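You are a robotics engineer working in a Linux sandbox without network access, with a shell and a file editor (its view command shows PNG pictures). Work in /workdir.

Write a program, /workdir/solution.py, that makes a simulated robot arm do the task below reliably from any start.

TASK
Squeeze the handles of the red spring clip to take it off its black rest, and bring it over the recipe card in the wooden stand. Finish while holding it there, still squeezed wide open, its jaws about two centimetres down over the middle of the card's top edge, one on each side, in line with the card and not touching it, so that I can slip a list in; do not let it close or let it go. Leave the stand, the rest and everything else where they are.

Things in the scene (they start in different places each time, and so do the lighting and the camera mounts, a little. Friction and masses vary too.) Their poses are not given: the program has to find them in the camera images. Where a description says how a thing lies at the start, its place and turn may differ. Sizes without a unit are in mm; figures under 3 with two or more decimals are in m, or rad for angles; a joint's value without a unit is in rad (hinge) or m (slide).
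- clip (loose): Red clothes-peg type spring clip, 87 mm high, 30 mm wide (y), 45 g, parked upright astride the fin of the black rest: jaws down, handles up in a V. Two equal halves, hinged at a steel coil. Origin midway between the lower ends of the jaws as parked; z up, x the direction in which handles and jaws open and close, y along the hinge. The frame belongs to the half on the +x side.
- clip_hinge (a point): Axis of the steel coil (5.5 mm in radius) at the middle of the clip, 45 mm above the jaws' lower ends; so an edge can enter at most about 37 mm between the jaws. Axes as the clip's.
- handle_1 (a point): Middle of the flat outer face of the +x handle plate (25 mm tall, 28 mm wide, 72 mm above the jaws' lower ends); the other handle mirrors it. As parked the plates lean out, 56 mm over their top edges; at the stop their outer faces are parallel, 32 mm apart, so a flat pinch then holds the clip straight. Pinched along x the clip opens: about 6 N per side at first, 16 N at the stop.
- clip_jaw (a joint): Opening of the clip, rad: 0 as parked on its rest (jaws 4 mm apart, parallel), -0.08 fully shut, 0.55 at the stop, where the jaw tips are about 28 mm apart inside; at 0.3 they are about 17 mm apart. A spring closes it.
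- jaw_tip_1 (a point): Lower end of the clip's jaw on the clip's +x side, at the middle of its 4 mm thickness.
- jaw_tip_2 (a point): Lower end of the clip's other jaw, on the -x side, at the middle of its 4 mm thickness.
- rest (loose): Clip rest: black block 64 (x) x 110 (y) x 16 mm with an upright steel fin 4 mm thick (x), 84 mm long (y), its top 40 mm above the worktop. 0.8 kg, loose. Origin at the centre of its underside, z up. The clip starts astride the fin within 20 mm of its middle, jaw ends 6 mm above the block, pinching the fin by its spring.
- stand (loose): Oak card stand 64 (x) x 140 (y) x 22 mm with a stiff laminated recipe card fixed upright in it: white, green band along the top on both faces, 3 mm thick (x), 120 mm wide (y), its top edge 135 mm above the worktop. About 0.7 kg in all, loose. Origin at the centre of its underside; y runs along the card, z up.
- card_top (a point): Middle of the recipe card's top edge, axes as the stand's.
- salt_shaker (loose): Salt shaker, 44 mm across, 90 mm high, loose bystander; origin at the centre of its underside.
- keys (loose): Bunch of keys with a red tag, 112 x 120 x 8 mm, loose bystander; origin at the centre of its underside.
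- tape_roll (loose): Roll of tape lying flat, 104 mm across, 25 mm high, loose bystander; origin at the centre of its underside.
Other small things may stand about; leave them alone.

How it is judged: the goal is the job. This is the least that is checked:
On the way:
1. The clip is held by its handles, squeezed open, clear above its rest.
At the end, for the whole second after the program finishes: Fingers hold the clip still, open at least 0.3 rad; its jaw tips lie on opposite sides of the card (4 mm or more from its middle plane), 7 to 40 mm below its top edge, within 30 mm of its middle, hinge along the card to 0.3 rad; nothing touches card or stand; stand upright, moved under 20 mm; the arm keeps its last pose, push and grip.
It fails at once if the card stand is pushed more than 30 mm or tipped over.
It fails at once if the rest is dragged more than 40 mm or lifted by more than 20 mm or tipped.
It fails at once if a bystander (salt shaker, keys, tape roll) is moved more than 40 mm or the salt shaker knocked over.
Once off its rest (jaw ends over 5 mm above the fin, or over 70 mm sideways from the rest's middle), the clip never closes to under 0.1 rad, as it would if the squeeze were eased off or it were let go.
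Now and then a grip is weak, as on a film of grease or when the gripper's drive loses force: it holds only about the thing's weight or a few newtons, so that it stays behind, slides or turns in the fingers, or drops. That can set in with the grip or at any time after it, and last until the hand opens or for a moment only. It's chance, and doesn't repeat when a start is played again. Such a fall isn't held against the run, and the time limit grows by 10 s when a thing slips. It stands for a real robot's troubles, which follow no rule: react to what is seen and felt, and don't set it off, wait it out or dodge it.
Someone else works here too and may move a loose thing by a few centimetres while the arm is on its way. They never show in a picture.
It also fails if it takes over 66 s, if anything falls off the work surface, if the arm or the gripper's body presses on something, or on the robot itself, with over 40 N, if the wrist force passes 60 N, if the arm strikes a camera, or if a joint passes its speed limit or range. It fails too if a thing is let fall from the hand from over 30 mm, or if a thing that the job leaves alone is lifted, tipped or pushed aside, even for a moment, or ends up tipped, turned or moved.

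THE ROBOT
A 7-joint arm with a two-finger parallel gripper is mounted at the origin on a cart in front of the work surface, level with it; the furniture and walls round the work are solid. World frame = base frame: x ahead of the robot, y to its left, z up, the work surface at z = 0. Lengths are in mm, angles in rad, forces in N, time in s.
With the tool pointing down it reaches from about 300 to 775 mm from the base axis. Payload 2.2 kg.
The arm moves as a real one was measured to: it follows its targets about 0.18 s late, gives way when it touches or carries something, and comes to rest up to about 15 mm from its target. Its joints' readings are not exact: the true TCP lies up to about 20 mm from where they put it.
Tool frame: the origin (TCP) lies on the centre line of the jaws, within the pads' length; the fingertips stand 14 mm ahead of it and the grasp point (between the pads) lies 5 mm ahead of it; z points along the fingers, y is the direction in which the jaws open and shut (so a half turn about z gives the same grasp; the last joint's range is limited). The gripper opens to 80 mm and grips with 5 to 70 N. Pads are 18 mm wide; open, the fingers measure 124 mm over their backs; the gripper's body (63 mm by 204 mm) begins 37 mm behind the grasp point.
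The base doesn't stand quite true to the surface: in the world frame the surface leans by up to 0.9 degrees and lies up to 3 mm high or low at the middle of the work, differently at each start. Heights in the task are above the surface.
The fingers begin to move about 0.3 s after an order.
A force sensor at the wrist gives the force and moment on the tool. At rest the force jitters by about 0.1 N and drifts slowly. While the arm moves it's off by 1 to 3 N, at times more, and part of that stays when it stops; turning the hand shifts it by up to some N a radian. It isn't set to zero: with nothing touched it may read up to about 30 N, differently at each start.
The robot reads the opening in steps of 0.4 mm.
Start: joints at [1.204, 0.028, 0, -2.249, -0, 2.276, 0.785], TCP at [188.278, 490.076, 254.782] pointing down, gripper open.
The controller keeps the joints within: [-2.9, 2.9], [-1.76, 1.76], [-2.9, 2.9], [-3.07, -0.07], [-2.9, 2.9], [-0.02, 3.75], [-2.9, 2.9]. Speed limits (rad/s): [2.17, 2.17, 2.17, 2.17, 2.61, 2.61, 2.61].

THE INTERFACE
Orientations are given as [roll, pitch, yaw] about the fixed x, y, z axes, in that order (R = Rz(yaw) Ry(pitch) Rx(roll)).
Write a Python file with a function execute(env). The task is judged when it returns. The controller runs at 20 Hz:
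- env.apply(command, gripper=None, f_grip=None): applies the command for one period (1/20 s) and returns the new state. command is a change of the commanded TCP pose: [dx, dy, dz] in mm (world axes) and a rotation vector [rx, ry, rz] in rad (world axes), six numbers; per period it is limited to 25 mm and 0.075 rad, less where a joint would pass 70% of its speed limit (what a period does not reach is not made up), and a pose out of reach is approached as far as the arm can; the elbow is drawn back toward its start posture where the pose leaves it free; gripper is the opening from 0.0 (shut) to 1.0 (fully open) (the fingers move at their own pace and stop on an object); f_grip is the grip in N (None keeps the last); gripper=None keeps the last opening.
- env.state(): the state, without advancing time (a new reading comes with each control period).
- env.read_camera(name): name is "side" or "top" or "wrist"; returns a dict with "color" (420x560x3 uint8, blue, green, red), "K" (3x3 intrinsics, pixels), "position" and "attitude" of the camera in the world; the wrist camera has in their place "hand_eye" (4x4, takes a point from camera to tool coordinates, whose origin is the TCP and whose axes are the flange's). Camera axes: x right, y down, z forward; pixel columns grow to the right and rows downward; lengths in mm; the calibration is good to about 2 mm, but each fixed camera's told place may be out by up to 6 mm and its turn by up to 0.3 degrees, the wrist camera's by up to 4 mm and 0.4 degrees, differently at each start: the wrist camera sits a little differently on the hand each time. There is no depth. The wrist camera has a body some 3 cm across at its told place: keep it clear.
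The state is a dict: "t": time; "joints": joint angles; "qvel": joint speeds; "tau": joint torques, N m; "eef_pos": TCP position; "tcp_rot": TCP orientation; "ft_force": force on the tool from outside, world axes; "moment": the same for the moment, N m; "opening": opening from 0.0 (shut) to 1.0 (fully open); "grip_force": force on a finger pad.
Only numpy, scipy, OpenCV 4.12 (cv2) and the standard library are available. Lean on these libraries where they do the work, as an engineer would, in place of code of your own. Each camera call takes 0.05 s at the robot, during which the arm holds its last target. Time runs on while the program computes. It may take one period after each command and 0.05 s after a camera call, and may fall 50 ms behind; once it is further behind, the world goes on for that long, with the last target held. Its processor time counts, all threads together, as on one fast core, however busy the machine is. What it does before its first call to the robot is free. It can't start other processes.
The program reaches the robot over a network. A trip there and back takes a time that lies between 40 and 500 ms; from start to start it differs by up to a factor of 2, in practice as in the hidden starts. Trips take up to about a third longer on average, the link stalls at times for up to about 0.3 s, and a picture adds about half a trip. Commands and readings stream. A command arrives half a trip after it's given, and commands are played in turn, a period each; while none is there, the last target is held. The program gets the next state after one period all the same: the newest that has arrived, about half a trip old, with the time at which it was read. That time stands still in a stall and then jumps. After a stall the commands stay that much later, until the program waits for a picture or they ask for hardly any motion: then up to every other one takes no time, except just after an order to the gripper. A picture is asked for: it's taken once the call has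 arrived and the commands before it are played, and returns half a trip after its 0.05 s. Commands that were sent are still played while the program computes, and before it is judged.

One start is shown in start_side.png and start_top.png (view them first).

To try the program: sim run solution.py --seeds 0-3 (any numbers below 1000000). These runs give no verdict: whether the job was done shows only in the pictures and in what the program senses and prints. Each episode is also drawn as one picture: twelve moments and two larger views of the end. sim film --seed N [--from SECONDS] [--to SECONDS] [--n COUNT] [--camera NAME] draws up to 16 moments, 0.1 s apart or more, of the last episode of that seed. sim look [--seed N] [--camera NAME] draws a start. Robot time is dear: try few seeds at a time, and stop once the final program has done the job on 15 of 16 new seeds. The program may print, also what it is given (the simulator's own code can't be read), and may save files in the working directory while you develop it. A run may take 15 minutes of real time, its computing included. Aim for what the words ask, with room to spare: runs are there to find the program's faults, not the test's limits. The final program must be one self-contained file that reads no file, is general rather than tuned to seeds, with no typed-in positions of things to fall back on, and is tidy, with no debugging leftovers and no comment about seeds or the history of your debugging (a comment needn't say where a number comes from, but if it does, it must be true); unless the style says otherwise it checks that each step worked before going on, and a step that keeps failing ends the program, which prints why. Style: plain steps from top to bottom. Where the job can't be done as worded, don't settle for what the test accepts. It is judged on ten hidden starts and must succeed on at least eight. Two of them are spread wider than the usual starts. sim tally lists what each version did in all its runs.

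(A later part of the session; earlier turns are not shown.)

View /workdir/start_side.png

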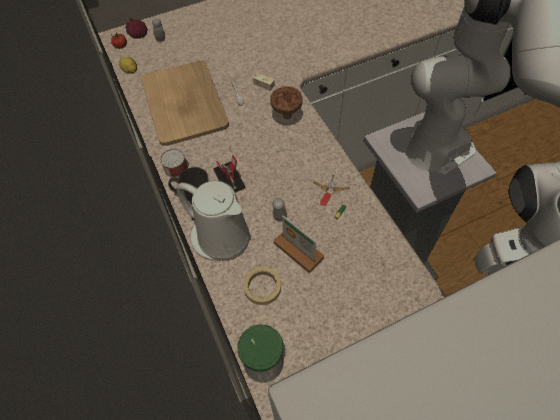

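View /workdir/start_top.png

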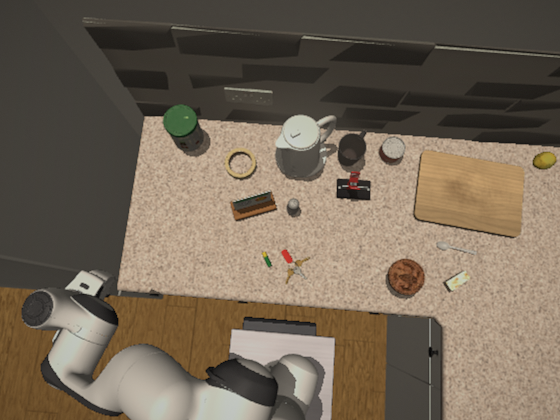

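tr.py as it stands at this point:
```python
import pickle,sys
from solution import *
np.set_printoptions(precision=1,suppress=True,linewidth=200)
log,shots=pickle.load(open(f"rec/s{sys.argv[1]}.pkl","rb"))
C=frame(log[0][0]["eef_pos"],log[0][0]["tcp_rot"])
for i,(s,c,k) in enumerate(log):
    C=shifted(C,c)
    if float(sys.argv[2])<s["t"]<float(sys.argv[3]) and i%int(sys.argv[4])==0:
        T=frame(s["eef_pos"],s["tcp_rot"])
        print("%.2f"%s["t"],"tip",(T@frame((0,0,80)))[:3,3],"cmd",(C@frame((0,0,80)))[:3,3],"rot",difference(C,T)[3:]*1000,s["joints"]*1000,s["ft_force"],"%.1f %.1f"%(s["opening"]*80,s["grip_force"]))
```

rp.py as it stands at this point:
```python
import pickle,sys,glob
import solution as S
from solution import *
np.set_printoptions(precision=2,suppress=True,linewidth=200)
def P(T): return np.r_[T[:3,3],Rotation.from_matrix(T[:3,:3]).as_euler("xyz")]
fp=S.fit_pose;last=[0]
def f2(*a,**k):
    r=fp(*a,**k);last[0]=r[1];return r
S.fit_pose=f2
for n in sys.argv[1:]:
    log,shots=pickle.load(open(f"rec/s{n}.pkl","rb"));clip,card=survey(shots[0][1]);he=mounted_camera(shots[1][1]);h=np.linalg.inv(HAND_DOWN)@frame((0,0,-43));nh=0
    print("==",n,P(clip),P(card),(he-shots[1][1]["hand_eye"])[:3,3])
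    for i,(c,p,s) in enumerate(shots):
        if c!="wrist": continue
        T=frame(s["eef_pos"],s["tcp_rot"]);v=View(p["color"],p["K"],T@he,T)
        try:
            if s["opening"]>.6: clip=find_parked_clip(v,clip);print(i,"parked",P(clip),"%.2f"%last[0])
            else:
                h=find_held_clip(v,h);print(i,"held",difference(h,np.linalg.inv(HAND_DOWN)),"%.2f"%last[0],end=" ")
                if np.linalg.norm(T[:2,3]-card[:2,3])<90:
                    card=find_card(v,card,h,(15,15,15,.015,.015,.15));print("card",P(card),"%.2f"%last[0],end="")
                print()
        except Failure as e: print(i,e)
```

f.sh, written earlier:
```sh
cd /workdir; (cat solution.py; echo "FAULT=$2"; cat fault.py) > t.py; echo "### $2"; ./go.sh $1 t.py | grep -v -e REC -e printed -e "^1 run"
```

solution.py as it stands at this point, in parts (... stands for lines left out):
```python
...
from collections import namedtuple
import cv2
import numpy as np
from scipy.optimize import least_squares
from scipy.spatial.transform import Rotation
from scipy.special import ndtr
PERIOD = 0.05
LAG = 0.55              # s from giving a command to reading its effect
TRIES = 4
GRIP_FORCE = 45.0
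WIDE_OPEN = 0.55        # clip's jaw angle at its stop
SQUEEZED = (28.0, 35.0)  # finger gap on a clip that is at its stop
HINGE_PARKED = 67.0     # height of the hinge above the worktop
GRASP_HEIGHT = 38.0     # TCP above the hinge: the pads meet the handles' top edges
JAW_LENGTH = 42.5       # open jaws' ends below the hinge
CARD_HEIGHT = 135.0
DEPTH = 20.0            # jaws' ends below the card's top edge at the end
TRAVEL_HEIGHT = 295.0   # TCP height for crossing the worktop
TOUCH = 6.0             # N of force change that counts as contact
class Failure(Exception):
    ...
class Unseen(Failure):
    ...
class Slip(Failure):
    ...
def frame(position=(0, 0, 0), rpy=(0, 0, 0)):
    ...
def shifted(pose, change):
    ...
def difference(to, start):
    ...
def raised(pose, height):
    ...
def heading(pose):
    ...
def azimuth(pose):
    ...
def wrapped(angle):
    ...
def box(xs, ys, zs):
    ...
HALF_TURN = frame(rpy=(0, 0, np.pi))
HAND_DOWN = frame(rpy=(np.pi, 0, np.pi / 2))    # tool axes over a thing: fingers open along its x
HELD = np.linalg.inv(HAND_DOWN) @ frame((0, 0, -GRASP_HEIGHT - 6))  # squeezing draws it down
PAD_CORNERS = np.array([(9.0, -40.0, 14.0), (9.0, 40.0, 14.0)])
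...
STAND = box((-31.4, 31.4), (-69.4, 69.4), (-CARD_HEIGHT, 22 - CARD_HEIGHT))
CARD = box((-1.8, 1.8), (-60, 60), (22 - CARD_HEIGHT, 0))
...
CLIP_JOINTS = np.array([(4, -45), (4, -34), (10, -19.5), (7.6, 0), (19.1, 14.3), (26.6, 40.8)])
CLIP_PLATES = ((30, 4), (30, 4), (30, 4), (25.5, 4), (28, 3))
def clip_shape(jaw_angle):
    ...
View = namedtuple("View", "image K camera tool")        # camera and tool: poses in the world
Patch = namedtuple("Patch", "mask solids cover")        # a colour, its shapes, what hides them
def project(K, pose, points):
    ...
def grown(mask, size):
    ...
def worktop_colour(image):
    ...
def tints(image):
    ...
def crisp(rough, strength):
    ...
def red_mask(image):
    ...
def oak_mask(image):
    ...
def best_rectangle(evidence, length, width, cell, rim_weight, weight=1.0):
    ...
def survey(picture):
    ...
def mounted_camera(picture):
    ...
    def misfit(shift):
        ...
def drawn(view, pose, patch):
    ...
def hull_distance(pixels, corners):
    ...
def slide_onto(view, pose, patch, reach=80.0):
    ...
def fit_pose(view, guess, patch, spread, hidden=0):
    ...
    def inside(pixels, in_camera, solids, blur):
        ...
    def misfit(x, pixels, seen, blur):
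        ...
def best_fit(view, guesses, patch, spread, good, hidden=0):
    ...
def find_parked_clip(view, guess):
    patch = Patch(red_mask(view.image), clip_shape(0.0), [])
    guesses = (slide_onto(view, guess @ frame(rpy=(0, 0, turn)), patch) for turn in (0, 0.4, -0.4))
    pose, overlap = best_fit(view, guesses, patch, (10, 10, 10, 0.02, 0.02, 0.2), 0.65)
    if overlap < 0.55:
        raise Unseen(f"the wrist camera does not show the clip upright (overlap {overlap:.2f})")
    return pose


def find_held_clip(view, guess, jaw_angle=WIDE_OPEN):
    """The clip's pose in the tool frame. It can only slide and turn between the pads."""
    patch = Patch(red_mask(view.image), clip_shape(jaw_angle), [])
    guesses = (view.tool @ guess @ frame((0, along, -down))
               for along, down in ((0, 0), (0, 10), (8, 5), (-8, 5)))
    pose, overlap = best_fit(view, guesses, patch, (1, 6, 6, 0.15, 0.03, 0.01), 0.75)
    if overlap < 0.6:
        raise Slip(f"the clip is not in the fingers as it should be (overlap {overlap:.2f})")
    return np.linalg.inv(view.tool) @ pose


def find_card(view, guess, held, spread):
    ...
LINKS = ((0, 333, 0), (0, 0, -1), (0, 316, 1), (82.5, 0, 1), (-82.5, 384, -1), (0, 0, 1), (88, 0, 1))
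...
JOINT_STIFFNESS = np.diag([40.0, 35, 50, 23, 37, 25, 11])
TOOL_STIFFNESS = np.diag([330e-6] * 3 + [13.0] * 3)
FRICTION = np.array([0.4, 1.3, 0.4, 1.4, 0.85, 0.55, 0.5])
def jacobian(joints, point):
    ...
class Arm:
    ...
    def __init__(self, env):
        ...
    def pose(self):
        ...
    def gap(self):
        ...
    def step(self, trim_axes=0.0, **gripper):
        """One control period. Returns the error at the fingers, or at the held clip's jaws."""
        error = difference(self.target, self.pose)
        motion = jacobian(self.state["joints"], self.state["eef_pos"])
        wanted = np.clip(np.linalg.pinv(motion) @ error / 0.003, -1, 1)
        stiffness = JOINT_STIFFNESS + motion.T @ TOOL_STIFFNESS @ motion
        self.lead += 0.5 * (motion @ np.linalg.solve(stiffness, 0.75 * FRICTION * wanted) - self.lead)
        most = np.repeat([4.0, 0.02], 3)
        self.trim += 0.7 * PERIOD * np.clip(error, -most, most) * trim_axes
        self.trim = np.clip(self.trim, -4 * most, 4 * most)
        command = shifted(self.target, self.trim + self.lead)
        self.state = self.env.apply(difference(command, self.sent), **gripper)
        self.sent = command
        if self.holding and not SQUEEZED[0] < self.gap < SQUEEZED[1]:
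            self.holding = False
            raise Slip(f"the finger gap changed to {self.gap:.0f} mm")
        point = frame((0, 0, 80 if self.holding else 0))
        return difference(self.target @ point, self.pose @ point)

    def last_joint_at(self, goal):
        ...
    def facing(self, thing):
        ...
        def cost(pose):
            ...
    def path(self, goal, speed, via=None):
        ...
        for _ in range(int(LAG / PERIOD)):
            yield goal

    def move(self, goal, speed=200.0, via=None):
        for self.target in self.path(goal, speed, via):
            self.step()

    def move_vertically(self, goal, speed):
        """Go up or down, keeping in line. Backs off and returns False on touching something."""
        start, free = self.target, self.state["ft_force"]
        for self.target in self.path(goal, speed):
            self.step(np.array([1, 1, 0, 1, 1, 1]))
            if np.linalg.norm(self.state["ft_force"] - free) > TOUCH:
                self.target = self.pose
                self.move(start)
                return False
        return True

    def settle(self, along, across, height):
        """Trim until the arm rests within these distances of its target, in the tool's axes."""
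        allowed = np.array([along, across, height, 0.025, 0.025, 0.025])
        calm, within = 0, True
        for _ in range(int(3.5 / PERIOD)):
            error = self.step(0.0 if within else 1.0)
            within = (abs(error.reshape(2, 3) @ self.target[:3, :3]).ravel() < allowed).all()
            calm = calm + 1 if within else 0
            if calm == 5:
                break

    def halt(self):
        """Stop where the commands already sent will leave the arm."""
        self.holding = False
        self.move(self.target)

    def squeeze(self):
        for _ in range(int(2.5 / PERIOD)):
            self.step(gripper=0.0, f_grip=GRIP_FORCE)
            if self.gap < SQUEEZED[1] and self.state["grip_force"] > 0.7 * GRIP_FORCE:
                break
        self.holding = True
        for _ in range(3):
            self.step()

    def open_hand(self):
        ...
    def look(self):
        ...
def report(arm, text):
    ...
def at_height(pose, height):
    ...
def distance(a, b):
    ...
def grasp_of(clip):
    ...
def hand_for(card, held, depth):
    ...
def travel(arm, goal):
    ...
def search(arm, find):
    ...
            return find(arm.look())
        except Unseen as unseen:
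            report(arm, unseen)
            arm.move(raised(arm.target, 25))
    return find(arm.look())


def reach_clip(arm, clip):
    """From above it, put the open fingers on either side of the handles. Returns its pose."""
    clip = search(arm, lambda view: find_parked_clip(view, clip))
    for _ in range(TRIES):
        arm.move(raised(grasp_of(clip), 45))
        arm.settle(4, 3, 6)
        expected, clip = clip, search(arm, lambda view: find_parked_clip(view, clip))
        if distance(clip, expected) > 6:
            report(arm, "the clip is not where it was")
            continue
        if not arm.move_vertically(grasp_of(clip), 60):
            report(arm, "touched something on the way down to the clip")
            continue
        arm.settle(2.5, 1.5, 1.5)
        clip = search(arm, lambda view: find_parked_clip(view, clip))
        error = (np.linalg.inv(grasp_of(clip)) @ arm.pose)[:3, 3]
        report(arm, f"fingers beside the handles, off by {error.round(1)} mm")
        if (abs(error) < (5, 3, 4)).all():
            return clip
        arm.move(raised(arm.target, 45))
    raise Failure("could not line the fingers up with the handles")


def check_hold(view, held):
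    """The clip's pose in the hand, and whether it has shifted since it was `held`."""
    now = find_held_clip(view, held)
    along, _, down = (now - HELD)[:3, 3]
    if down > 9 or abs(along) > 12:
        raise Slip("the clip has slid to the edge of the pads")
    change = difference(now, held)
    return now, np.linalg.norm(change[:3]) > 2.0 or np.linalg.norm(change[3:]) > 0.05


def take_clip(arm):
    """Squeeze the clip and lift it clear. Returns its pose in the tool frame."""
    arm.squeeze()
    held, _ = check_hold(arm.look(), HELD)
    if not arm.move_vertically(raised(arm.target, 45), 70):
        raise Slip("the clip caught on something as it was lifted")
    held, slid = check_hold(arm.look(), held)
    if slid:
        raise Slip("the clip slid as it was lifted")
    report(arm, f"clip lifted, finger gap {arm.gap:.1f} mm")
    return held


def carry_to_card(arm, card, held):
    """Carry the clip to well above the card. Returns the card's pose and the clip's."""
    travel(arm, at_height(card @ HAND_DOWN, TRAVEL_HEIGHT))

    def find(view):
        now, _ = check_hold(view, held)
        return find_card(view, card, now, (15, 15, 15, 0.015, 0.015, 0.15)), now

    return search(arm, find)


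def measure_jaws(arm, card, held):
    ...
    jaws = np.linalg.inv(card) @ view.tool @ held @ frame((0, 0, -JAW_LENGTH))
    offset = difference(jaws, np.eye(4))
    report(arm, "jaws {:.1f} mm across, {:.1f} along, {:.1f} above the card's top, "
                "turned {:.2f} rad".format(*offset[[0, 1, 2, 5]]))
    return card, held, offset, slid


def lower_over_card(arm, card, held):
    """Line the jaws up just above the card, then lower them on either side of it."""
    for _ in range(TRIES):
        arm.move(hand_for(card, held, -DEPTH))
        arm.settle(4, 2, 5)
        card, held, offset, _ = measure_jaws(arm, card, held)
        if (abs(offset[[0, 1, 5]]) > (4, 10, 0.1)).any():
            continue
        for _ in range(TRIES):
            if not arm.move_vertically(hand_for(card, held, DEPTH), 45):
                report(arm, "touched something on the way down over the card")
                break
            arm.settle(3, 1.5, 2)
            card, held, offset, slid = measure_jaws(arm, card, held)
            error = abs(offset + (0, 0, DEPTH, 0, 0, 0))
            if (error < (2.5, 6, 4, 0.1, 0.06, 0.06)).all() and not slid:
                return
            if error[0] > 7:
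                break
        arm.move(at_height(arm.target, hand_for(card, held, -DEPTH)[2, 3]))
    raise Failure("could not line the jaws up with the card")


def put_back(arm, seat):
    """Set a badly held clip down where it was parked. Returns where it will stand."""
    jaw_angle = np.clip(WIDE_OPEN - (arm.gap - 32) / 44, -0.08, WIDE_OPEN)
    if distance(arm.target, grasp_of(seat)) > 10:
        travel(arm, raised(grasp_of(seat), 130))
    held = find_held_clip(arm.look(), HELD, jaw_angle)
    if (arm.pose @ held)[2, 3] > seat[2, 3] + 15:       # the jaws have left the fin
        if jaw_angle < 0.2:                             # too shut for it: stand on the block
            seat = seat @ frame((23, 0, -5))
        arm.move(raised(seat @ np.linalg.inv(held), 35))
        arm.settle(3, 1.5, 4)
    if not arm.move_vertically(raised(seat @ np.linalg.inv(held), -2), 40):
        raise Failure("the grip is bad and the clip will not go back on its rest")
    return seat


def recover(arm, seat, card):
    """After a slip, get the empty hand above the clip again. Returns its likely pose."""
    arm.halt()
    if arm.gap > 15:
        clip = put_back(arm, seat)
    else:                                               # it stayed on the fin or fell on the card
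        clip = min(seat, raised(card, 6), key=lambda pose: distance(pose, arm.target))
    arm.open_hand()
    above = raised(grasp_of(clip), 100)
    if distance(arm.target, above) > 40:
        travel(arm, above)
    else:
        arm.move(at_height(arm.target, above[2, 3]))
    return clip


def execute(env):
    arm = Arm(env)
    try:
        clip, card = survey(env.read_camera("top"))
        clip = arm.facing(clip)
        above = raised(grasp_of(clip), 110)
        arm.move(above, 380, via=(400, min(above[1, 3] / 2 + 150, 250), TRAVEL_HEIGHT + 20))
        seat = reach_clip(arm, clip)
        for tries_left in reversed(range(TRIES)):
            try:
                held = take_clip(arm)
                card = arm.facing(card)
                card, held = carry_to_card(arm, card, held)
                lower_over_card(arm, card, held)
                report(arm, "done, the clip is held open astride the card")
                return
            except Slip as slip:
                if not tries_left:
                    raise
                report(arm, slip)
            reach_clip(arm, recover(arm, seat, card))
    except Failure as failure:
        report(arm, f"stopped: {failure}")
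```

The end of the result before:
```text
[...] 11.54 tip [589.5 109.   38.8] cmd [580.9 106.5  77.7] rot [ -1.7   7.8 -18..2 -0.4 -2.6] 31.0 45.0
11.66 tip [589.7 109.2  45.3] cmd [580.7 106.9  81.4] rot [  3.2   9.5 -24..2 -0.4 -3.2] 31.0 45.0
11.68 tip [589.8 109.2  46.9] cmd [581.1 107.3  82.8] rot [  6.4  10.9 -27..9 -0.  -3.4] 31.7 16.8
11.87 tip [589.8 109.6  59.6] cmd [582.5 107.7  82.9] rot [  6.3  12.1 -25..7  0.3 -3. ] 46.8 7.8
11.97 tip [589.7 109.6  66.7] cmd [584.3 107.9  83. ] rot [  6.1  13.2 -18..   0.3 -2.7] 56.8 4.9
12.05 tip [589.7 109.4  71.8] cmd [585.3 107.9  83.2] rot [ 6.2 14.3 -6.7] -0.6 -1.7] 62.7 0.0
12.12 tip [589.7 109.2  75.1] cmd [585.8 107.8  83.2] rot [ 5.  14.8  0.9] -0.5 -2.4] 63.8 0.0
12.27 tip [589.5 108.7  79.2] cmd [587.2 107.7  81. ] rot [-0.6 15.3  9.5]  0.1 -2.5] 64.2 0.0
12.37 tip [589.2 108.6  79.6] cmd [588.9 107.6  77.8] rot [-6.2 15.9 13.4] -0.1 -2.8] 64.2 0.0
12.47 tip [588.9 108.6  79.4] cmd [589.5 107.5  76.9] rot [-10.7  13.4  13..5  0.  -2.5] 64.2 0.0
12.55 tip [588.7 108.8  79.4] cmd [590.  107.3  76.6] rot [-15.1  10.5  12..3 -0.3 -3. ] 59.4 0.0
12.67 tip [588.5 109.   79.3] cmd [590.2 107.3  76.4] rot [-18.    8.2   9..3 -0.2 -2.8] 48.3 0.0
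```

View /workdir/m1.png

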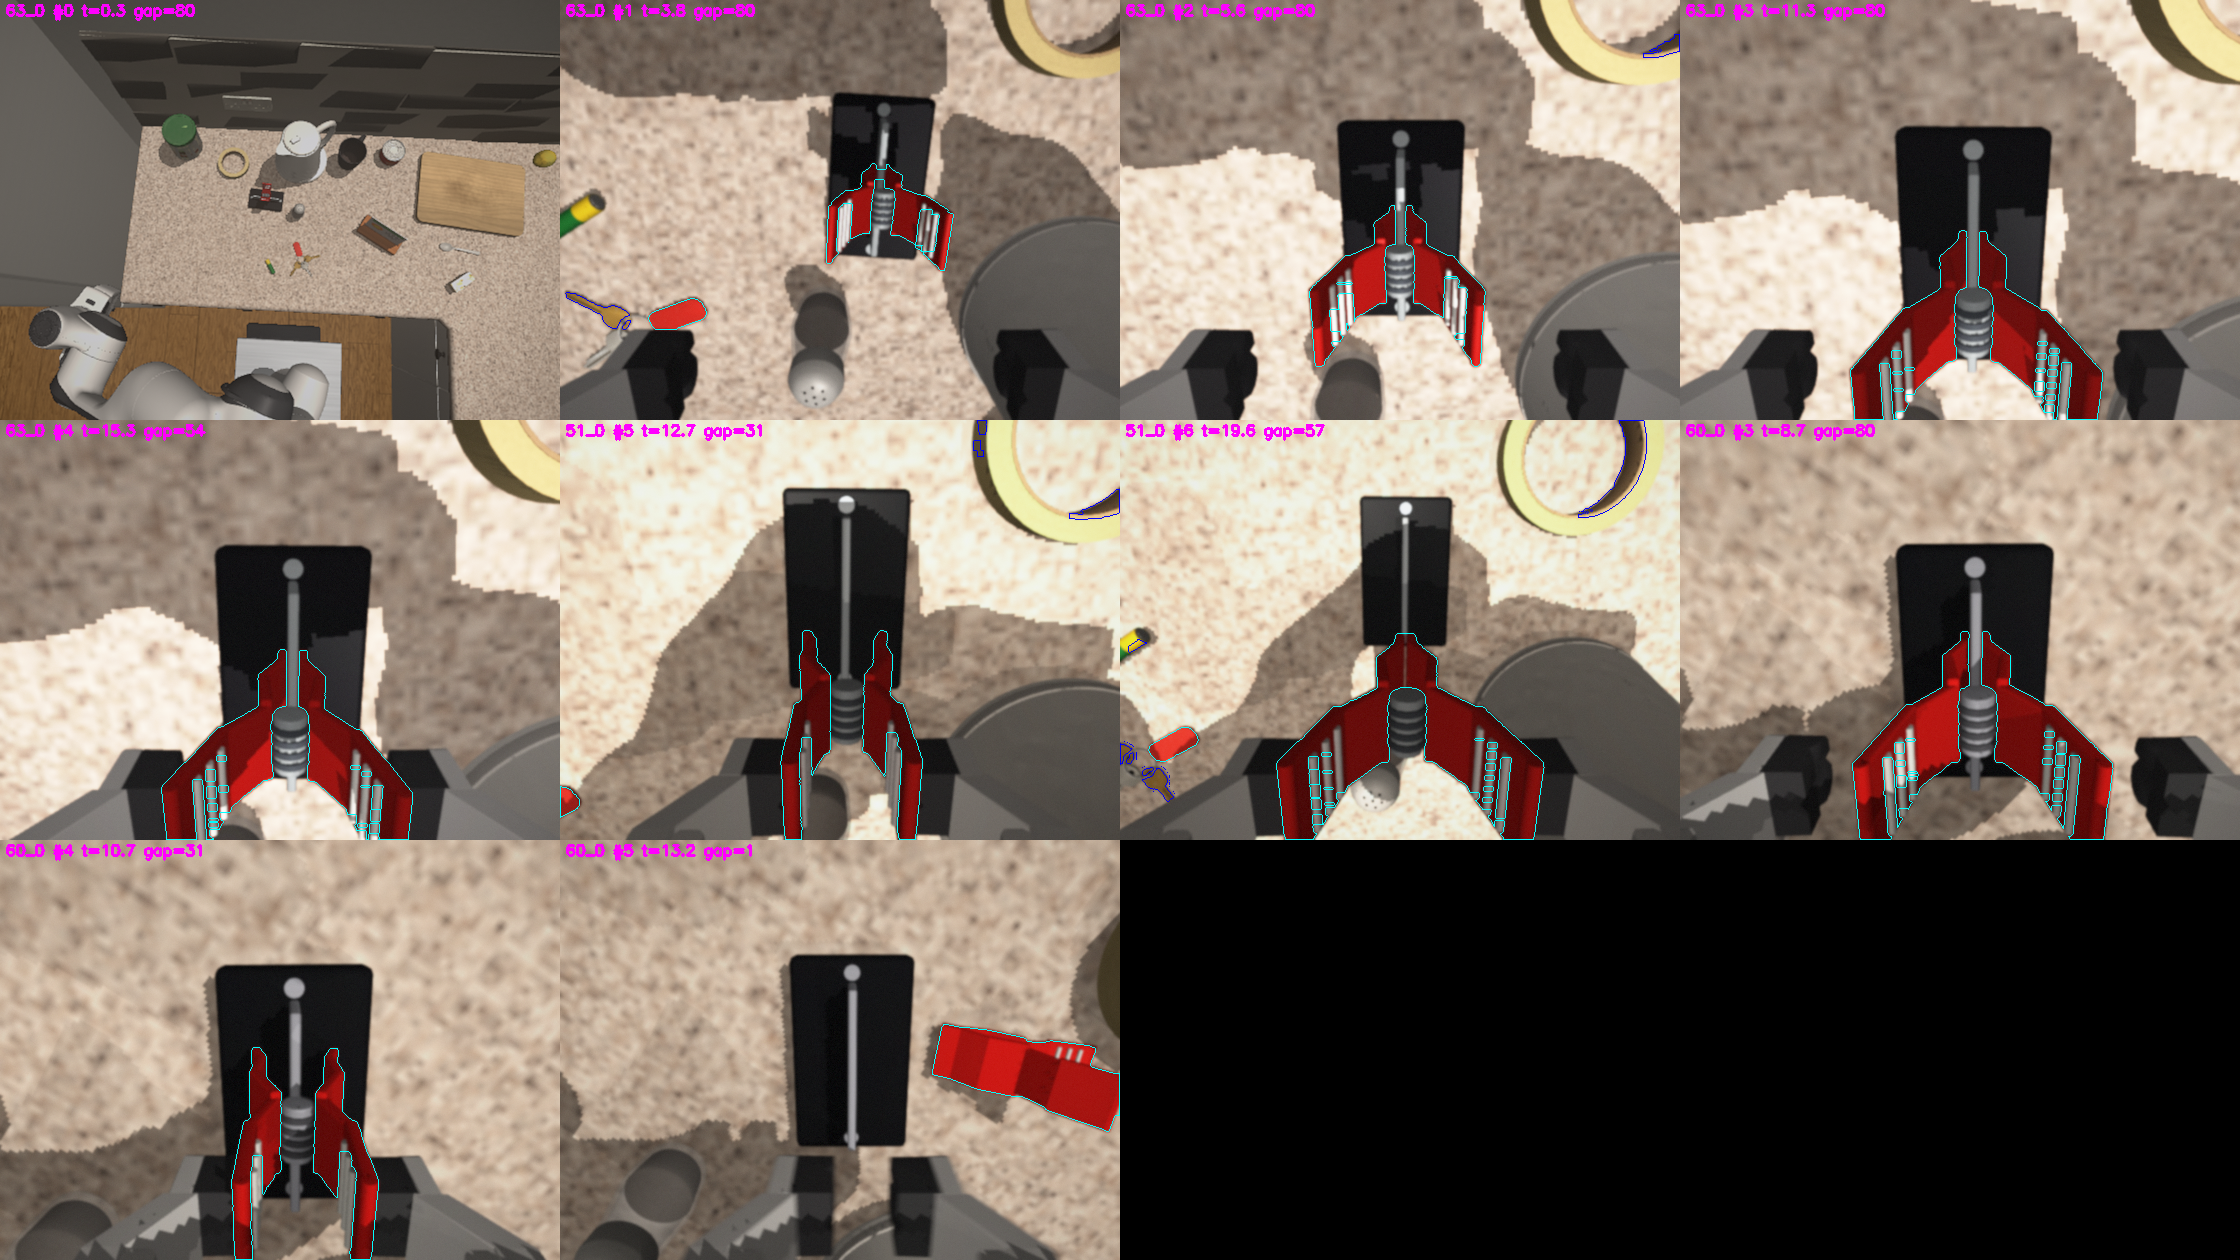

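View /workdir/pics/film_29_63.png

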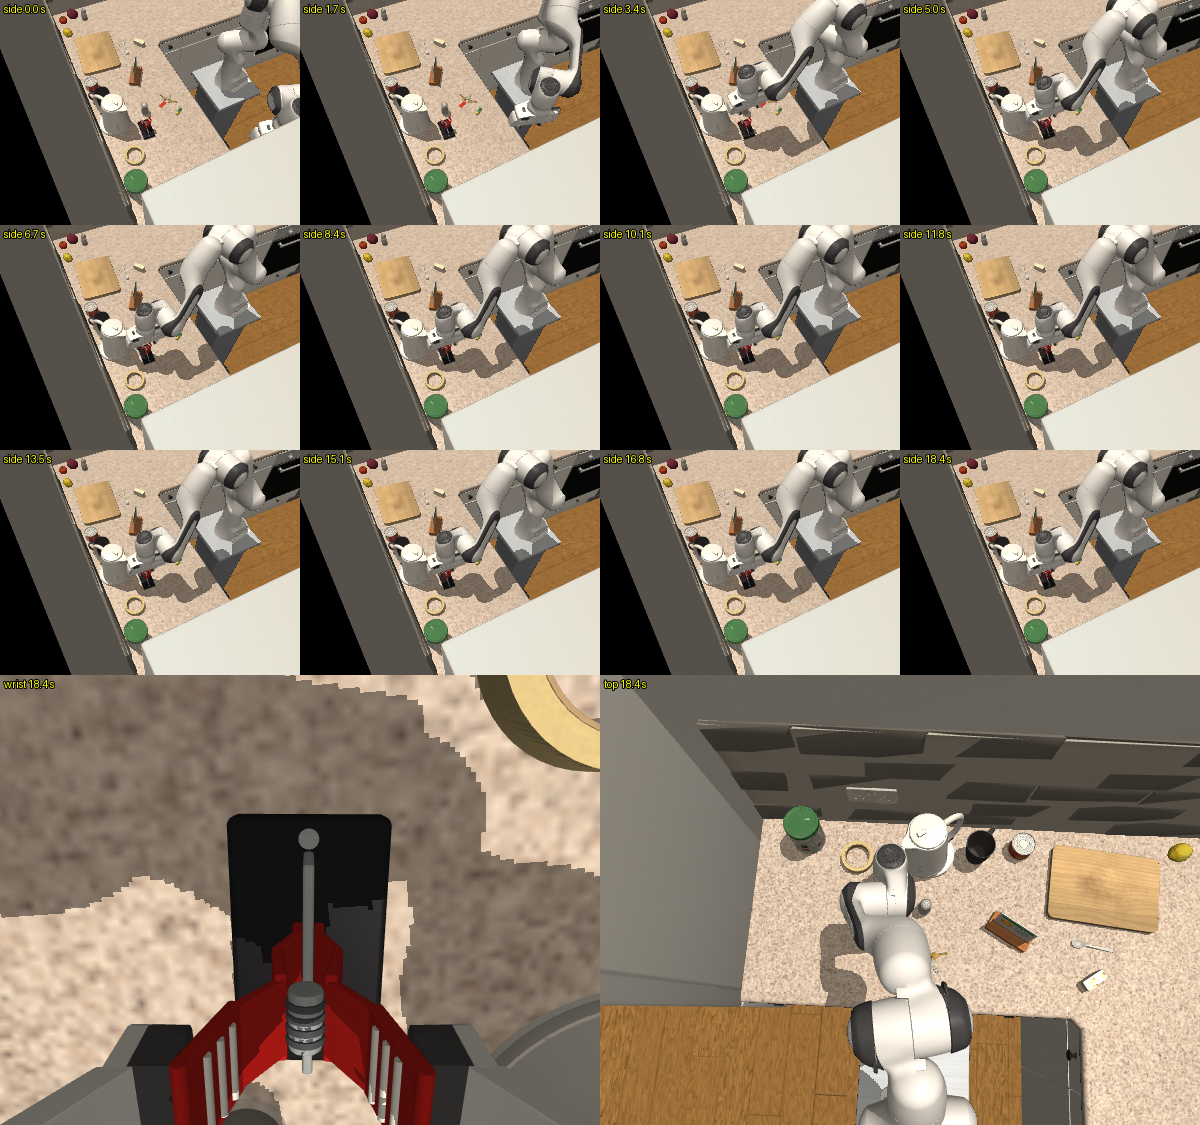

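```bash
cd /workdir; cat > a11.py <<'E'
import pickle,glob
from solution import *
cam=pickle.load(open("d/sa.pkl","rb"))["top"];C=frame(cam["position"],cam["attitude"]);K=cam["K"]
g0=cv2.imread("looks/top_0.png",0)
def back(px,z):
    d=C[:3,:3]@np.linalg.inv(K)@[*px,1];return (C[:3,3]+d*(z-C[2,3])/d[2])[:2]
R=[]
for s in range(76):
    im=cv2.imread(f"looks/top_{s}.png");g=cv2.cvtColor(im,cv2.COLOR_BGR2GRAY)
    clip,card=survey(dict(cam,color=im))
    u,v=cv2.minMaxLoc(cv2.matchTemplate(g[85:175,255:360],g0[114:152,281:322],cv2.TM_CCOEFF_NORMED))[3]
    k=back((255+u+21.5,85+v+20.5),216)
    f=im.astype(float);m=((f[...,1]>1.25*f[...,2])&(f[...,1]>1.2*f[...,0]))[:170,:230];c=back(np.argwhere(m).mean(0)[::-1],150)
    def cl(T,p,r):
        q=abs(T[:2,:2].T@(p-T[:2,3]));return np.linalg.norm(np.maximum(q-(102,31),0))-r
    R.append((s,cl(clip,k,63),np.linalg.norm(k-clip[:2,3]),cl(clip,c,48),cl(card,k,60),*clip[:2,3]))
R=np.array(R);np.set_printoptions(precision=0,suppress=True)
for j in(1,2,3,4): print(R[np.argsort(R[:,j])[:7]],"\n")
E
python3 a11.py; python3 - <<'E'
import pickle,numpy as np
np.set_printoptions(precision=2,suppress=True)
log,_=pickle.load(open("/workdir/rec/s63_0.pkl","rb"))
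for s,c,k in log[::5]:
    if 5.5<s["t"]<17: print(round(s["t"],1),s["eef_pos"],s["ft_force"],s["moment"])
E
sim film --seed 63 --from 6 --to 18 --n 4 --camera side
```

```text
[[  63.   10.  173.  210.  259.  584.   94.]
 [  32.   10.  176.  145.   47.  656.  186.]
 [  51.   34.  185.  183.  186.  612.  158.]
 [  35.   39.  190.  196.  198.  576.  118.]
 [   3.   40.  209.  139.  173.  616.  166.]
 [  54.   46.  205.  186.  219.  564.  138.]
 [  75.   61.  198.  376.  228.  584. -114.]] 

[[  63.   10.  173.  210.  259.  584.   94.]
 [  32.   10.  176.  145.   47.  656.  186.]
 [  60.   82.  184.  166.  332.  604.  102.]
 [  51.   34.  185.  183.  186.  612.  158.]
 [  35.   39.  190.  196.  198.  576.  118.]
 [  75.   61.  198.  376.  228.  584. -114.]
 [  54.   46.  205.  186.  219.  564.  138.]] 

[[ 52. 124. 273.  17. 157. 628. 274.]
 [ 18. 171. 313.  29. 178. 648. 290.]
 [ 64. 164. 265.  29. 158. 652. 238.]
 [ 53. 255. 351.  34.  26. 624. 298.]
 [ 61. 193. 349.  42. 275. 632. 322.]
 [ 66. 215. 314.  54. 179. 584. 278.]
 [ 13. 318. 437.  63.  96. 596. 394.]] 

[[  23.   86.  220.  423.   -1.  628. -150.]
 [  53.  255.  351.   34.   26.  624.  298.]
 [  34.  160.  254.  441.   37.  540. -126.]
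 [  30.  286.  382.  610.   43.  500. -298.]
 [  32.   10.  176.  145.   47.  656.  186.]
 [  71.  196.  335.  541.   49.  444. -146.]
 [  12.  140.  309.   73.   55.  636.  306.]] 

5.9 [598.08  96.43 156.71] [-5.58  1.31 -2.09] [0.21 0.01 0.13]
6.2 [598.06  96.08 156.68] [-4.91  0.27 -1.56] [ 0.09 -0.04  0.07]
6.4 [597.22  95.03 153.9 ] [-5.16  1.31 -0.21] [ 0.19 -0.15  0.13]
6.7 [595.67  95.79 140.78] [-6.4   2.64 -0.76] [ 0.24 -0.06  0.19]
6.9 [594.35  95.43 124.92] [-6.88  2.1  -0.88] [ 0.25 -0.02  0.2 ]
7.2 [593.54  95.4  115.9 ] [-8.47  2.08  0.26] [0.14 0.09 0.09]
7.4 [593.36  95.84 115.57] [-9.18  2.21  0.7 ] [0.14 0.16 0.08]
7.7 [593.13  94.95 115.39] [-12.55   1.49   0.12] [ 0.1   0.42 -0.07]
7.9 [592.61  93.77 115.02] [-12.8    1.94   0.41] [ 0.11  0.45 -0.06]
8.1 [592.48  93.54 114.88] [-13.01   2.21   0.9 ] [ 0.12  0.43 -0.04]
8.4 [592.29  94.16 114.64] [-9.51  3.2   0.09] [0.25 0.2  0.16]
8.7 [592.23  94.65 114.57] [-9.25  3.53 -0.65] [0.28 0.22 0.19]
8.9 [592.28  94.82 114.55] [-8.84  2.92 -1.71] [0.33 0.27 0.2 ]
9.1 [592.33  93.8  114.35] [-11.26   2.79  -2.44] [0.38 0.63 0.08]
9.4 [592.35  93.43 114.27] [-14.32   2.8   -1.38] [ 0.33  0.76 -0.01]
9.6 [592.39  94.07 114.34] [-16.35   3.55   1.45] [ 0.27  0.66 -0.02]
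9.9 [592.39  94.65 114.53] [-16.84   4.2    1.04] [0.28 0.71 0.01]
10.2 [592.45  94.63 114.58] [-12.58   4.78  -1.33] [0.41 0.57 0.17]
10.4 [592.45  94.07 114.41] [-9.59  3.33 -3.5 ] [0.45 0.49 0.19]
10.7 [592.5   93.76 114.36] [-10.77   4.    -3.84] [0.59 0.62 0.23]
11.4 [592.71  94.61 114.46] [-16.51   5.53   0.16] [0.42 0.8  0.11]
11.7 [592.71  94.59 114.45] [-16.66   5.57   0.06] [0.42 0.79 0.11]
11.9 [592.74  94.45 114.46] [-16.17   3.85  -1.31] [ 0.35  0.9  -0.01]
12.2 [592.76  94.3  114.48] [-15.41   3.93  -2.6 ] [0.44 0.9  0.  ]
12.4 [592.76  94.16 114.44] [-15.83   4.34  -3.3 ] [0.48 0.85 0.02]
12.7 [592.76  94.14 114.44] [-15.97   4.97  -3.34] [0.53 0.87 0.05]
13.0 [592.76  94.15 114.45] [-16.07   5.13  -3.31] [0.55 0.89 0.07]
13.2 [592.76  94.15 114.45] [-16.28   5.08  -3.08] [0.51 0.85 0.06]
13.5 [592.76  94.21 114.44] [-16.28   5.06  -2.82] [0.48 0.81 0.06]
13.7 [592.76  94.18 114.45] [-16.74   5.19  -2.51] [0.47 0.85 0.04]
14.0 [592.76  94.19 114.46] [-17.86   4.93  -2.37] [ 0.48  0.96 -0.02]
14.2 [592.78  94.14 114.49] [-18.22   4.87  -2.27] [ 0.47  0.98 -0.02]
14.5 [592.78  94.18 114.47] [-18.42   4.89  -1.96] [ 0.43  0.92 -0.03]
14.7 [592.73  94.21 114.41] [-18.57   4.83  -1.78] [ 0.41  0.91 -0.03]
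15.5 [592.76  94.08 114.45] [-17.25   4.97  -2.74] [ 0.52  0.96 -0.01]
15.8 [592.76  94.18 114.46] [-18.1    4.89  -2.01] [ 0.41  0.87 -0.02]
16.1 [592.15  95.6  114.58] [-19.46   5.92   2.99] [0.22 0.29 0.03]
16.3 [591.52  96.07 114.78] [-20.15   6.33   3.18] [0.23 0.34 0.04]
16.5 [591.63  96.26 114.99] [-18.5    5.46  -1.08] [0.31 0.7  0.05]
16.8 [591.69  95.75 114.87] [-15.36   5.88  -3.34] [0.55 0.84 0.16]
picture: /workdir/pics/part_0_63.png
```

```bash
cd /workdir; python3 tr.py 51_0 21.8 23.2 2 | awk '{print}' | cut -c1-72,125-; python3 rp.py 51_0; sim film --seed 51 --from 20.5 --to 24.5 --n 6 --camera wrist
```

```text
21.87 tip [630.6  99.8  57.3] cmd [631.6 100.   42.4] rot [11.6 -2.9 19. -570.1] [ 1.7 -2.5  1.9] 57.1 4.8
21.94 tip [630.6  99.5  57.2] cmd [631.3 100.   38.3] rot [11.  -3.4 20. -570.6] [ 1.9 -2.4  2.5] 57.1 4.8
22.06 tip [630.2  99.   55.6] cmd [631.2 100.1  34.2] rot [10.4 -5.7 20. -571.3] [ 1.4 -3.1  2.7] 57.1 4.8
22.17 tip [630.   98.8  52.1] cmd [631.4 100.3  30.2] rot [ 8.8 -6.8 17. -572.1] [ 2.4 -3.4  2.2] 57.1 4.8
22.25 tip [630.   98.8  48.5] cmd [632.  100.6  26.6] rot [ 7.  -7.5 14. -572.7] [ 1.5 -3.3  2.2] 57.1 4.8
22.37 tip [630.7  98.8  44.1] cmd [632.9 101.   23.5] rot [ 5.4 -4.8 10. -573.4] [ 1.1 -2.9  4.4] 57.1 4.8
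22.46 tip [632.2  99.1  43.8] cmd [633.7 101.4  21.2] rot [6.5 1.1 8.7] 73.4] [-0.3 -3.4  7. ] 57.1 4.8
22.55 tip [633.1  99.3  43.6] cmd [632.4  99.3  45.7] rot [2.9 3.8 7.5] 73.4] [-0.6 -3.7  8.2] 57.1 4.8
22.67 tip [634.4  99.3  43.2] cmd [628.2  99.6  55.2] rot [10.4 16.9 11. -573.4] [-1.2 -3.7 10.5] 57.1 4.8
22.75 tip [635.3  99.3  43.1] cmd [626.1 100.   62.2] rot [14.9 24.5 14. -573.4] [-2.1 -3.5 11.9] 57.1 4.8
22.87 tip [636.3  99.4  42.9] cmd [625.4 100.   63.4] rot [16.1 28.9 14. -573.4] [-1.9 -3.4 12.4] 57.1 4.8
22.97 tip [636.1  99.3  43.4] cmd [625.2 100.   63.5] rot [16.8 28.4 14. -573.4] [ 2.2 -2.8  2.6] 57.1 4.8
23.04 tip [634.6  99.2  44.3] cmd [625.2 100.   63.5] rot [17.  22.7 16. -573.4] [ 2.  -3.2  1.5] 57.1 4.8
23.17 tip [632.4  99.2  49.7] cmd [625.6 100.1  63.5] rot [15.9 14.8 17. -575.7] [ 1.1 -3.1  1.7] 57.1 4.8
== 51_0 [592. 126.  67.   0.   0.   0.] [ 492.   -274.    135.      0.      0.      0.65] [ 0.07  0.04 -2.77]
1 parked [607.   101.56  69.88   0.01  -0.02  -0.06] 0.75
2 parked [606.03 101.37  73.65  -0.    -0.03  -0.03] 0.84
3 parked [605.56 103.07  74.34   0.    -0.03  -0.04] 0.88
4 held [ 0.23 -0.46 43.63  0.02 -0.01  0.  ] 0.85 
5 held [ 0.04 -0.48 43.79  0.02  0.    0.01] 0.85 
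6 parked [571.99  44.91 124.76  -0.12  -0.06   0.81] 0.68
picture: /workdir/pics/part_1_51.png
```

```bash
cd /workdir; python3 - <<'E'
s=open("solution.py").read()
a=s.index("    def move_vertically");b=s.index("    def squeeze")
s=s[:a]+'''    def settle(self, along, across, height):
        """Trim until the arm rests within these distances of its target, in the tool's axes.

        Yields once a period, and gives up after a few seconds.
        """
        allowed = np.array([along, across, height, 0.025, 0.025, 0.025])
        calm, within = 0, True
        for _ in range(int(3.0 / PERIOD)):
            error = self.step(0.0 if within else 1.0)
            yield
            within = (abs(error.reshape(2, 3) @ self.target[:3, :3]).ravel() < allowed).all()
            calm = calm + 1 if within else 0
            if calm == 5:
                return

'''+s[b:]
a=s.index("    def settle");b=s.index("    def squeeze")
s=s[:a]+'''    def place(self, goal, speed, tolerance):
        """Move gently to `goal` and trim until within `tolerance` along the tool's axes.

        On touching something, stops and returns the force felt; otherwise returns None.
        """
        free, trim = self.state["ft_force"], self.trim.copy()
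        travelled = abs(difference(goal, self.target)) > (5, 5, 5, 0.03, 0.03, 0.03)
        allowed = np.r_[tolerance, 0.025, 0.025, 0.025]
        path = list(self.path(goal, speed))
        calm = 0
        for period, self.target in enumerate(path + [goal] * int(3.0 / PERIOD)):
            arrived = period >= len(path)
            error = self.step(float(calm == 0) if arrived else ~travelled)
            push = self.state["ft_force"] - free
            if np.linalg.norm(push) > TOUCH:
                self.target, self.trim = self.pose, trim
                return push
            within = (abs(error.reshape(2, 3) @ goal[:3, :3]).ravel() < allowed).all()
            calm = calm + 1 if within else 0
            if arrived and calm >= 5:
                break
        return None

    def wait(self, seconds):
        for _ in range(int(seconds / PERIOD)):
            self.step()

'''+s[b:]
s=s.replace('''        for _ in range(3):
            self.step()
''','''        self.wait(0.2)
''')
s=s.replace('''    if overlap < 0.55:
''','''    if overlap < 0.55 or pose[2, 2] < 0.96 or abs(pose[2, 3] - guess[2, 3]) > 35:
''')
s=s.replace('''    guesses = (view.tool @ guess @ frame((0, along, -down))
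               for along, down in ((0, 0), (0, 10), (8, 5), (-8, 5)))''','''    guesses = (view.tool @ frame((0, 0, down), (0, turn, 0)) @ guess
               for down, turn in ((0, 0), (10, 0), (3, 0.2), (3, -0.2)))''')
a=s.index("def reach_clip");b=s.index("def carry_to_card")
s=s[:a]+'''def reach_clip(arm, clip):
    """From above it, put the open fingers on either side of the handles. Returns its pose."""
    clip = search(arm, lambda view: find_parked_clip(view, clip))
    lean = np.zeros(6)      # away from a neighbour that the hand's body has brushed
    for _ in range(TRIES + 1):
        arm.place(raised(shifted(grasp_of(clip), lean), 45), 200, (4, 3, 6))
        expected, clip = clip, search(arm, lambda view: find_parked_clip(view, clip))
        if distance(clip, expected) > 6:
            report(arm, "the clip is not where it was")
            continue
        push = arm.place(shifted(grasp_of(clip), lean), 60, (2.5, 1.5, 1.5))
        if push is None:
            clip = search(arm, lambda view: find_parked_clip(view, clip))
            error = (np.linalg.inv(shifted(grasp_of(clip), lean)) @ arm.pose)[:3, 3]
            report(arm, f"fingers beside the handles, off by {error.round(1)} mm")
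            if (abs(error) < (5, 3, 4)).all():
                return clip
        else:
            report(arm, f"felt {push.round(1)} N on the way down to the clip")
            x, y, _ = push / np.linalg.norm(push)
            if np.hypot(x, y) > 0.4 and np.linalg.norm(lean[:2]) < 5:
                lean += np.array([3 * x, 3 * y, 0, -0.08 * y, 0.08 * x, 0]) / np.hypot(x, y)
        arm.move(at_height(arm.target, grasp_of(clip)[2, 3] + 45))
    raise Failure("could not line the fingers up with the handles")


def check_hold(view, held):
    """The clip's pose in the hand, and whether it has shifted since it was `held`."""
    now = find_held_clip(view, held)
    along, _, down = (now @ np.linalg.inv(HELD))[:3, 3]
    if down > 9 or abs(along) > 12:
        raise Slip("the clip has slid to the edge of the pads")
    change = difference(now, held)
    return now, np.linalg.norm(change[:3]) > 2.0 or np.linalg.norm(change[3:]) > 0.05


def take_clip(arm):
    """Squeeze the clip and lift it clear. Returns its pose in the tool frame."""
    arm.squeeze()
    held, _ = check_hold(arm.look(), HELD)
    if arm.place(raised(arm.target, 45), 70, (8, 8, 8)) is not None:
        raise Slip("the clip caught on something as it was lifted")
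    held, slid = check_hold(arm.look(), held)
    if slid:
        raise Slip("the clip slid as it was lifted")
    report(arm, f"clip lifted, finger gap {arm.gap:.1f} mm")
    return held


'''+s[b:]
a=s.index("def lower_over_card")
s=s[:a]+'''def lower_over_card(arm, card, held):
    """Line the jaws up just above the card, then lower them on either side of it."""
    for _ in range(TRIES + 1):
        arm.place(hand_for(card, held, -DEPTH), 200, (4, 2, 5))
        card, held, offset, _ = measure_jaws(arm, card, held)
        if (abs(offset[[0, 1, 5]]) > (5, 10, 0.1)).any():
            continue
        for _ in range(TRIES):
            if arm.place(hand_for(card, held, DEPTH), 45, (3, 1.5, 2)) is not None:
                report(arm, "touched something on the way down over the card")
                break
            card, held, offset, slid = measure_jaws(arm, card, held)
            error = abs(offset + (0, 0, DEPTH, 0, 0, 0))
            if (error < (2.5, 6, 4, 0.1, 0.06, 0.06)).all() and not slid:
                return
            if error[0] > 7:
                break
        arm.move(at_height(arm.target, hand_for(card, held, -DEPTH)[2, 3]))
    raise Failure("could not line the jaws up with the card")


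def put_back(arm, seat):
    """Set a badly held clip down on the rest, where it was parked. Returns where it stands."""
    if distance(arm.target, grasp_of(seat)) > 15:
        travel(arm, raised(grasp_of(seat), 130))
    jaw_angle = np.clip(WIDE_OPEN - (arm.gap - 31) / 44, -0.08, WIDE_OPEN)
    held = find_held_clip(arm.look(), HELD, jaw_angle)
    if (arm.pose @ held)[2, 3] > seat[2, 3] + 14:       # the jaws have left the fin
        if jaw_angle < 0.2:     # too far shut to go over it: stand the clip on the block
            seat = min((seat @ frame((side, 0, -6)) for side in (-23, 23)),
                       key=lambda pose: pose[0, 3])
        arm.place(raised(seat @ np.linalg.inv(held), 40), 200, (3, 1.5, 4))
    arm.place(seat @ np.linalg.inv(held), 35, (3, 3, 1.5))
    if (arm.pose @ held)[2, 3] > seat[2, 3] + 10:
        raise Failure("the grip is bad and the clip will not go back on its rest")
    return seat


def recover(arm, seat, card):
    """After a slip, get the empty hand above the clip again. Returns the clip's likely pose."""
    arm.holding = False
    arm.wait(LAG + 0.7)     # the fingers shut if they have lost the clip
    if arm.gap > 15:
        clip = put_back(arm, seat)
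    else:                   # it has stayed on the fin or dropped astride the card, or is lost
        clip = min(seat, raised(card, 6), key=lambda pose: distance(pose, arm.target))
    arm.open_hand()
    above = raised(grasp_of(clip), 100)
    if distance(arm.target, above) > 40:
        travel(arm, above)
    else:
        arm.move(at_height(arm.target, above[2, 3]))
    return clip


def execute(env):
    arm = Arm(env)
    try:
        clip, card = survey(env.read_camera("top"))
        clip = arm.facing(clip)
        above = raised(grasp_of(clip), 110)
        arm.move(above, 380, via=(400, min(above[1, 3] / 2 + 150, 250), TRAVEL_HEIGHT + 20))
        seat = reach_clip(arm, clip)
        for attempt in range(TRIES):
            try:
                if attempt:
                    reach_clip(arm, recover(arm, seat, card))
                held = take_clip(arm)
                card = arm.facing(card)
                card, held = carry_to_card(arm, card, held)
                lower_over_card(arm, card, held)
                report(arm, "done, the clip is held open astride the card")
                return
            except Slip as slip:
                report(arm, slip)
        raise Failure("the grip keeps failing")
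    except Failure as failure:
        report(arm, f"stopped: {failure}")
'''
s=s.replace('raise Slip(f"the finger gap changed to {self.gap:.0f} mm")','raise Slip(f"the finger gap is {self.gap:.0f} mm, not that of the squeezed clip")')
open("solution.py","w").write(s)
E
bash f.sh 63 '{"weak":(0,5,None)}'; bash f.sh 51 '{"weak":(6,5,None)}'; bash f.sh 60 '{"open":(1.6,.8,1.2)}'
```

```text
### {"weak":(0,5,None)}
seed 63: ran (46.41 s, 1.0 s of it while the program computed)
  peaks (forces smoothed over 0.04 s; joint_speed as a share of its limit): {'wrist_N': 12.38, 'joint_speed': 0.38}
    8.0 s: felt [-5.5  0.5  3.1] N on the way down to the clip
    14.3 s: fingers beside the handles, off by [-0.4  1.2  1.6] mm
    FAULT weak 14.3
    16.9 s: the finger gap is 54 mm, not that of the squeezed clip
    25.3 s: felt [-3.7  1.   5.9] N on the way down to the clip
    30.9 s: fingers beside the handles, off by [-1.1  0.3  1.5] mm
    34.8 s: clip lifted, finger gap 31.7 mm
    42.3 s: jaws 2.0 mm across, 0.4 along, 19.8 above the card's top, turned -0.00 rad
    44.8 s: jaws -0.6 mm across, 1.8 along, -19.5 above the card's top, turned 0.00 rad
    44.8 s: done, the clip is held open astride the card
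seed 63 drawn, picture: /workdir/pics/film_34_63.png
### {"weak":(6,5,None)}
seed 51: ran (52.32 s, 1.35 s of it while the program computed)
  peaks (forces smoothed over 0.04 s; joint_speed as a share of its limit): {'wrist_N': 10.29, 'joint_speed': 0.39}
    8.2 s: fingers beside the handles, off by [-0.4 -0.3  1.9] mm
    12.2 s: clip lifted, finger gap 31.0 mm
    FAULT weak 14.3
    14.7 s: the finger gap is 57 mm, not that of the squeezed clip
    31.2 s: fingers beside the handles, off by [ 0.3  1.5 -4.4] mm
    36.2 s: fingers beside the handles, off by [-0.3  0.3 -0.1] mm
    40.1 s: clip lifted, finger gap 31.0 mm
    48.3 s: jaws 1.6 mm across, -1.1 along, 19.0 above the card's top, turned 0.01 rad
    50.7 s: jaws -0.5 mm across, 2.0 along, -20.0 above the card's top, turned 0.00 rad
    50.7 s: done, the clip is held open astride the card
seed 51 drawn, picture: /workdir/pics/film_35_51.png
### {"open":(1.6,.8,1.2)}
seed 60: ran (35.1 s, 0.78 s of it while the program computed)
  peaks (forces smoothed over 0.04 s; joint_speed as a share of its limit): {'wrist_N': 1.97, 'joint_speed': 0.54}
    8.5 s: fingers beside the handles, off by [-0.2 -0.1  1.5] mm
    FAULT open 10.6
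    11.3 s: the finger gap is 39 mm, not that of the squeezed clip
    19.2 s: fingers beside the handles, off by [-1.9  2.4 -2.5] mm
    23.1 s: clip lifted, finger gap 31.3 mm
    30.2 s: jaws 0.4 mm across, 3.4 along, 21.5 above the card's top, turned -0.00 rad
    33.5 s: jaws 0.9 mm across, -0.6 along, -19.1 above the card's top, turned 0.00 rad
    33.5 s: done, the clip is held open astride the card
seed 60 drawn, picture: /workdir/pics/film_36_60.png
```

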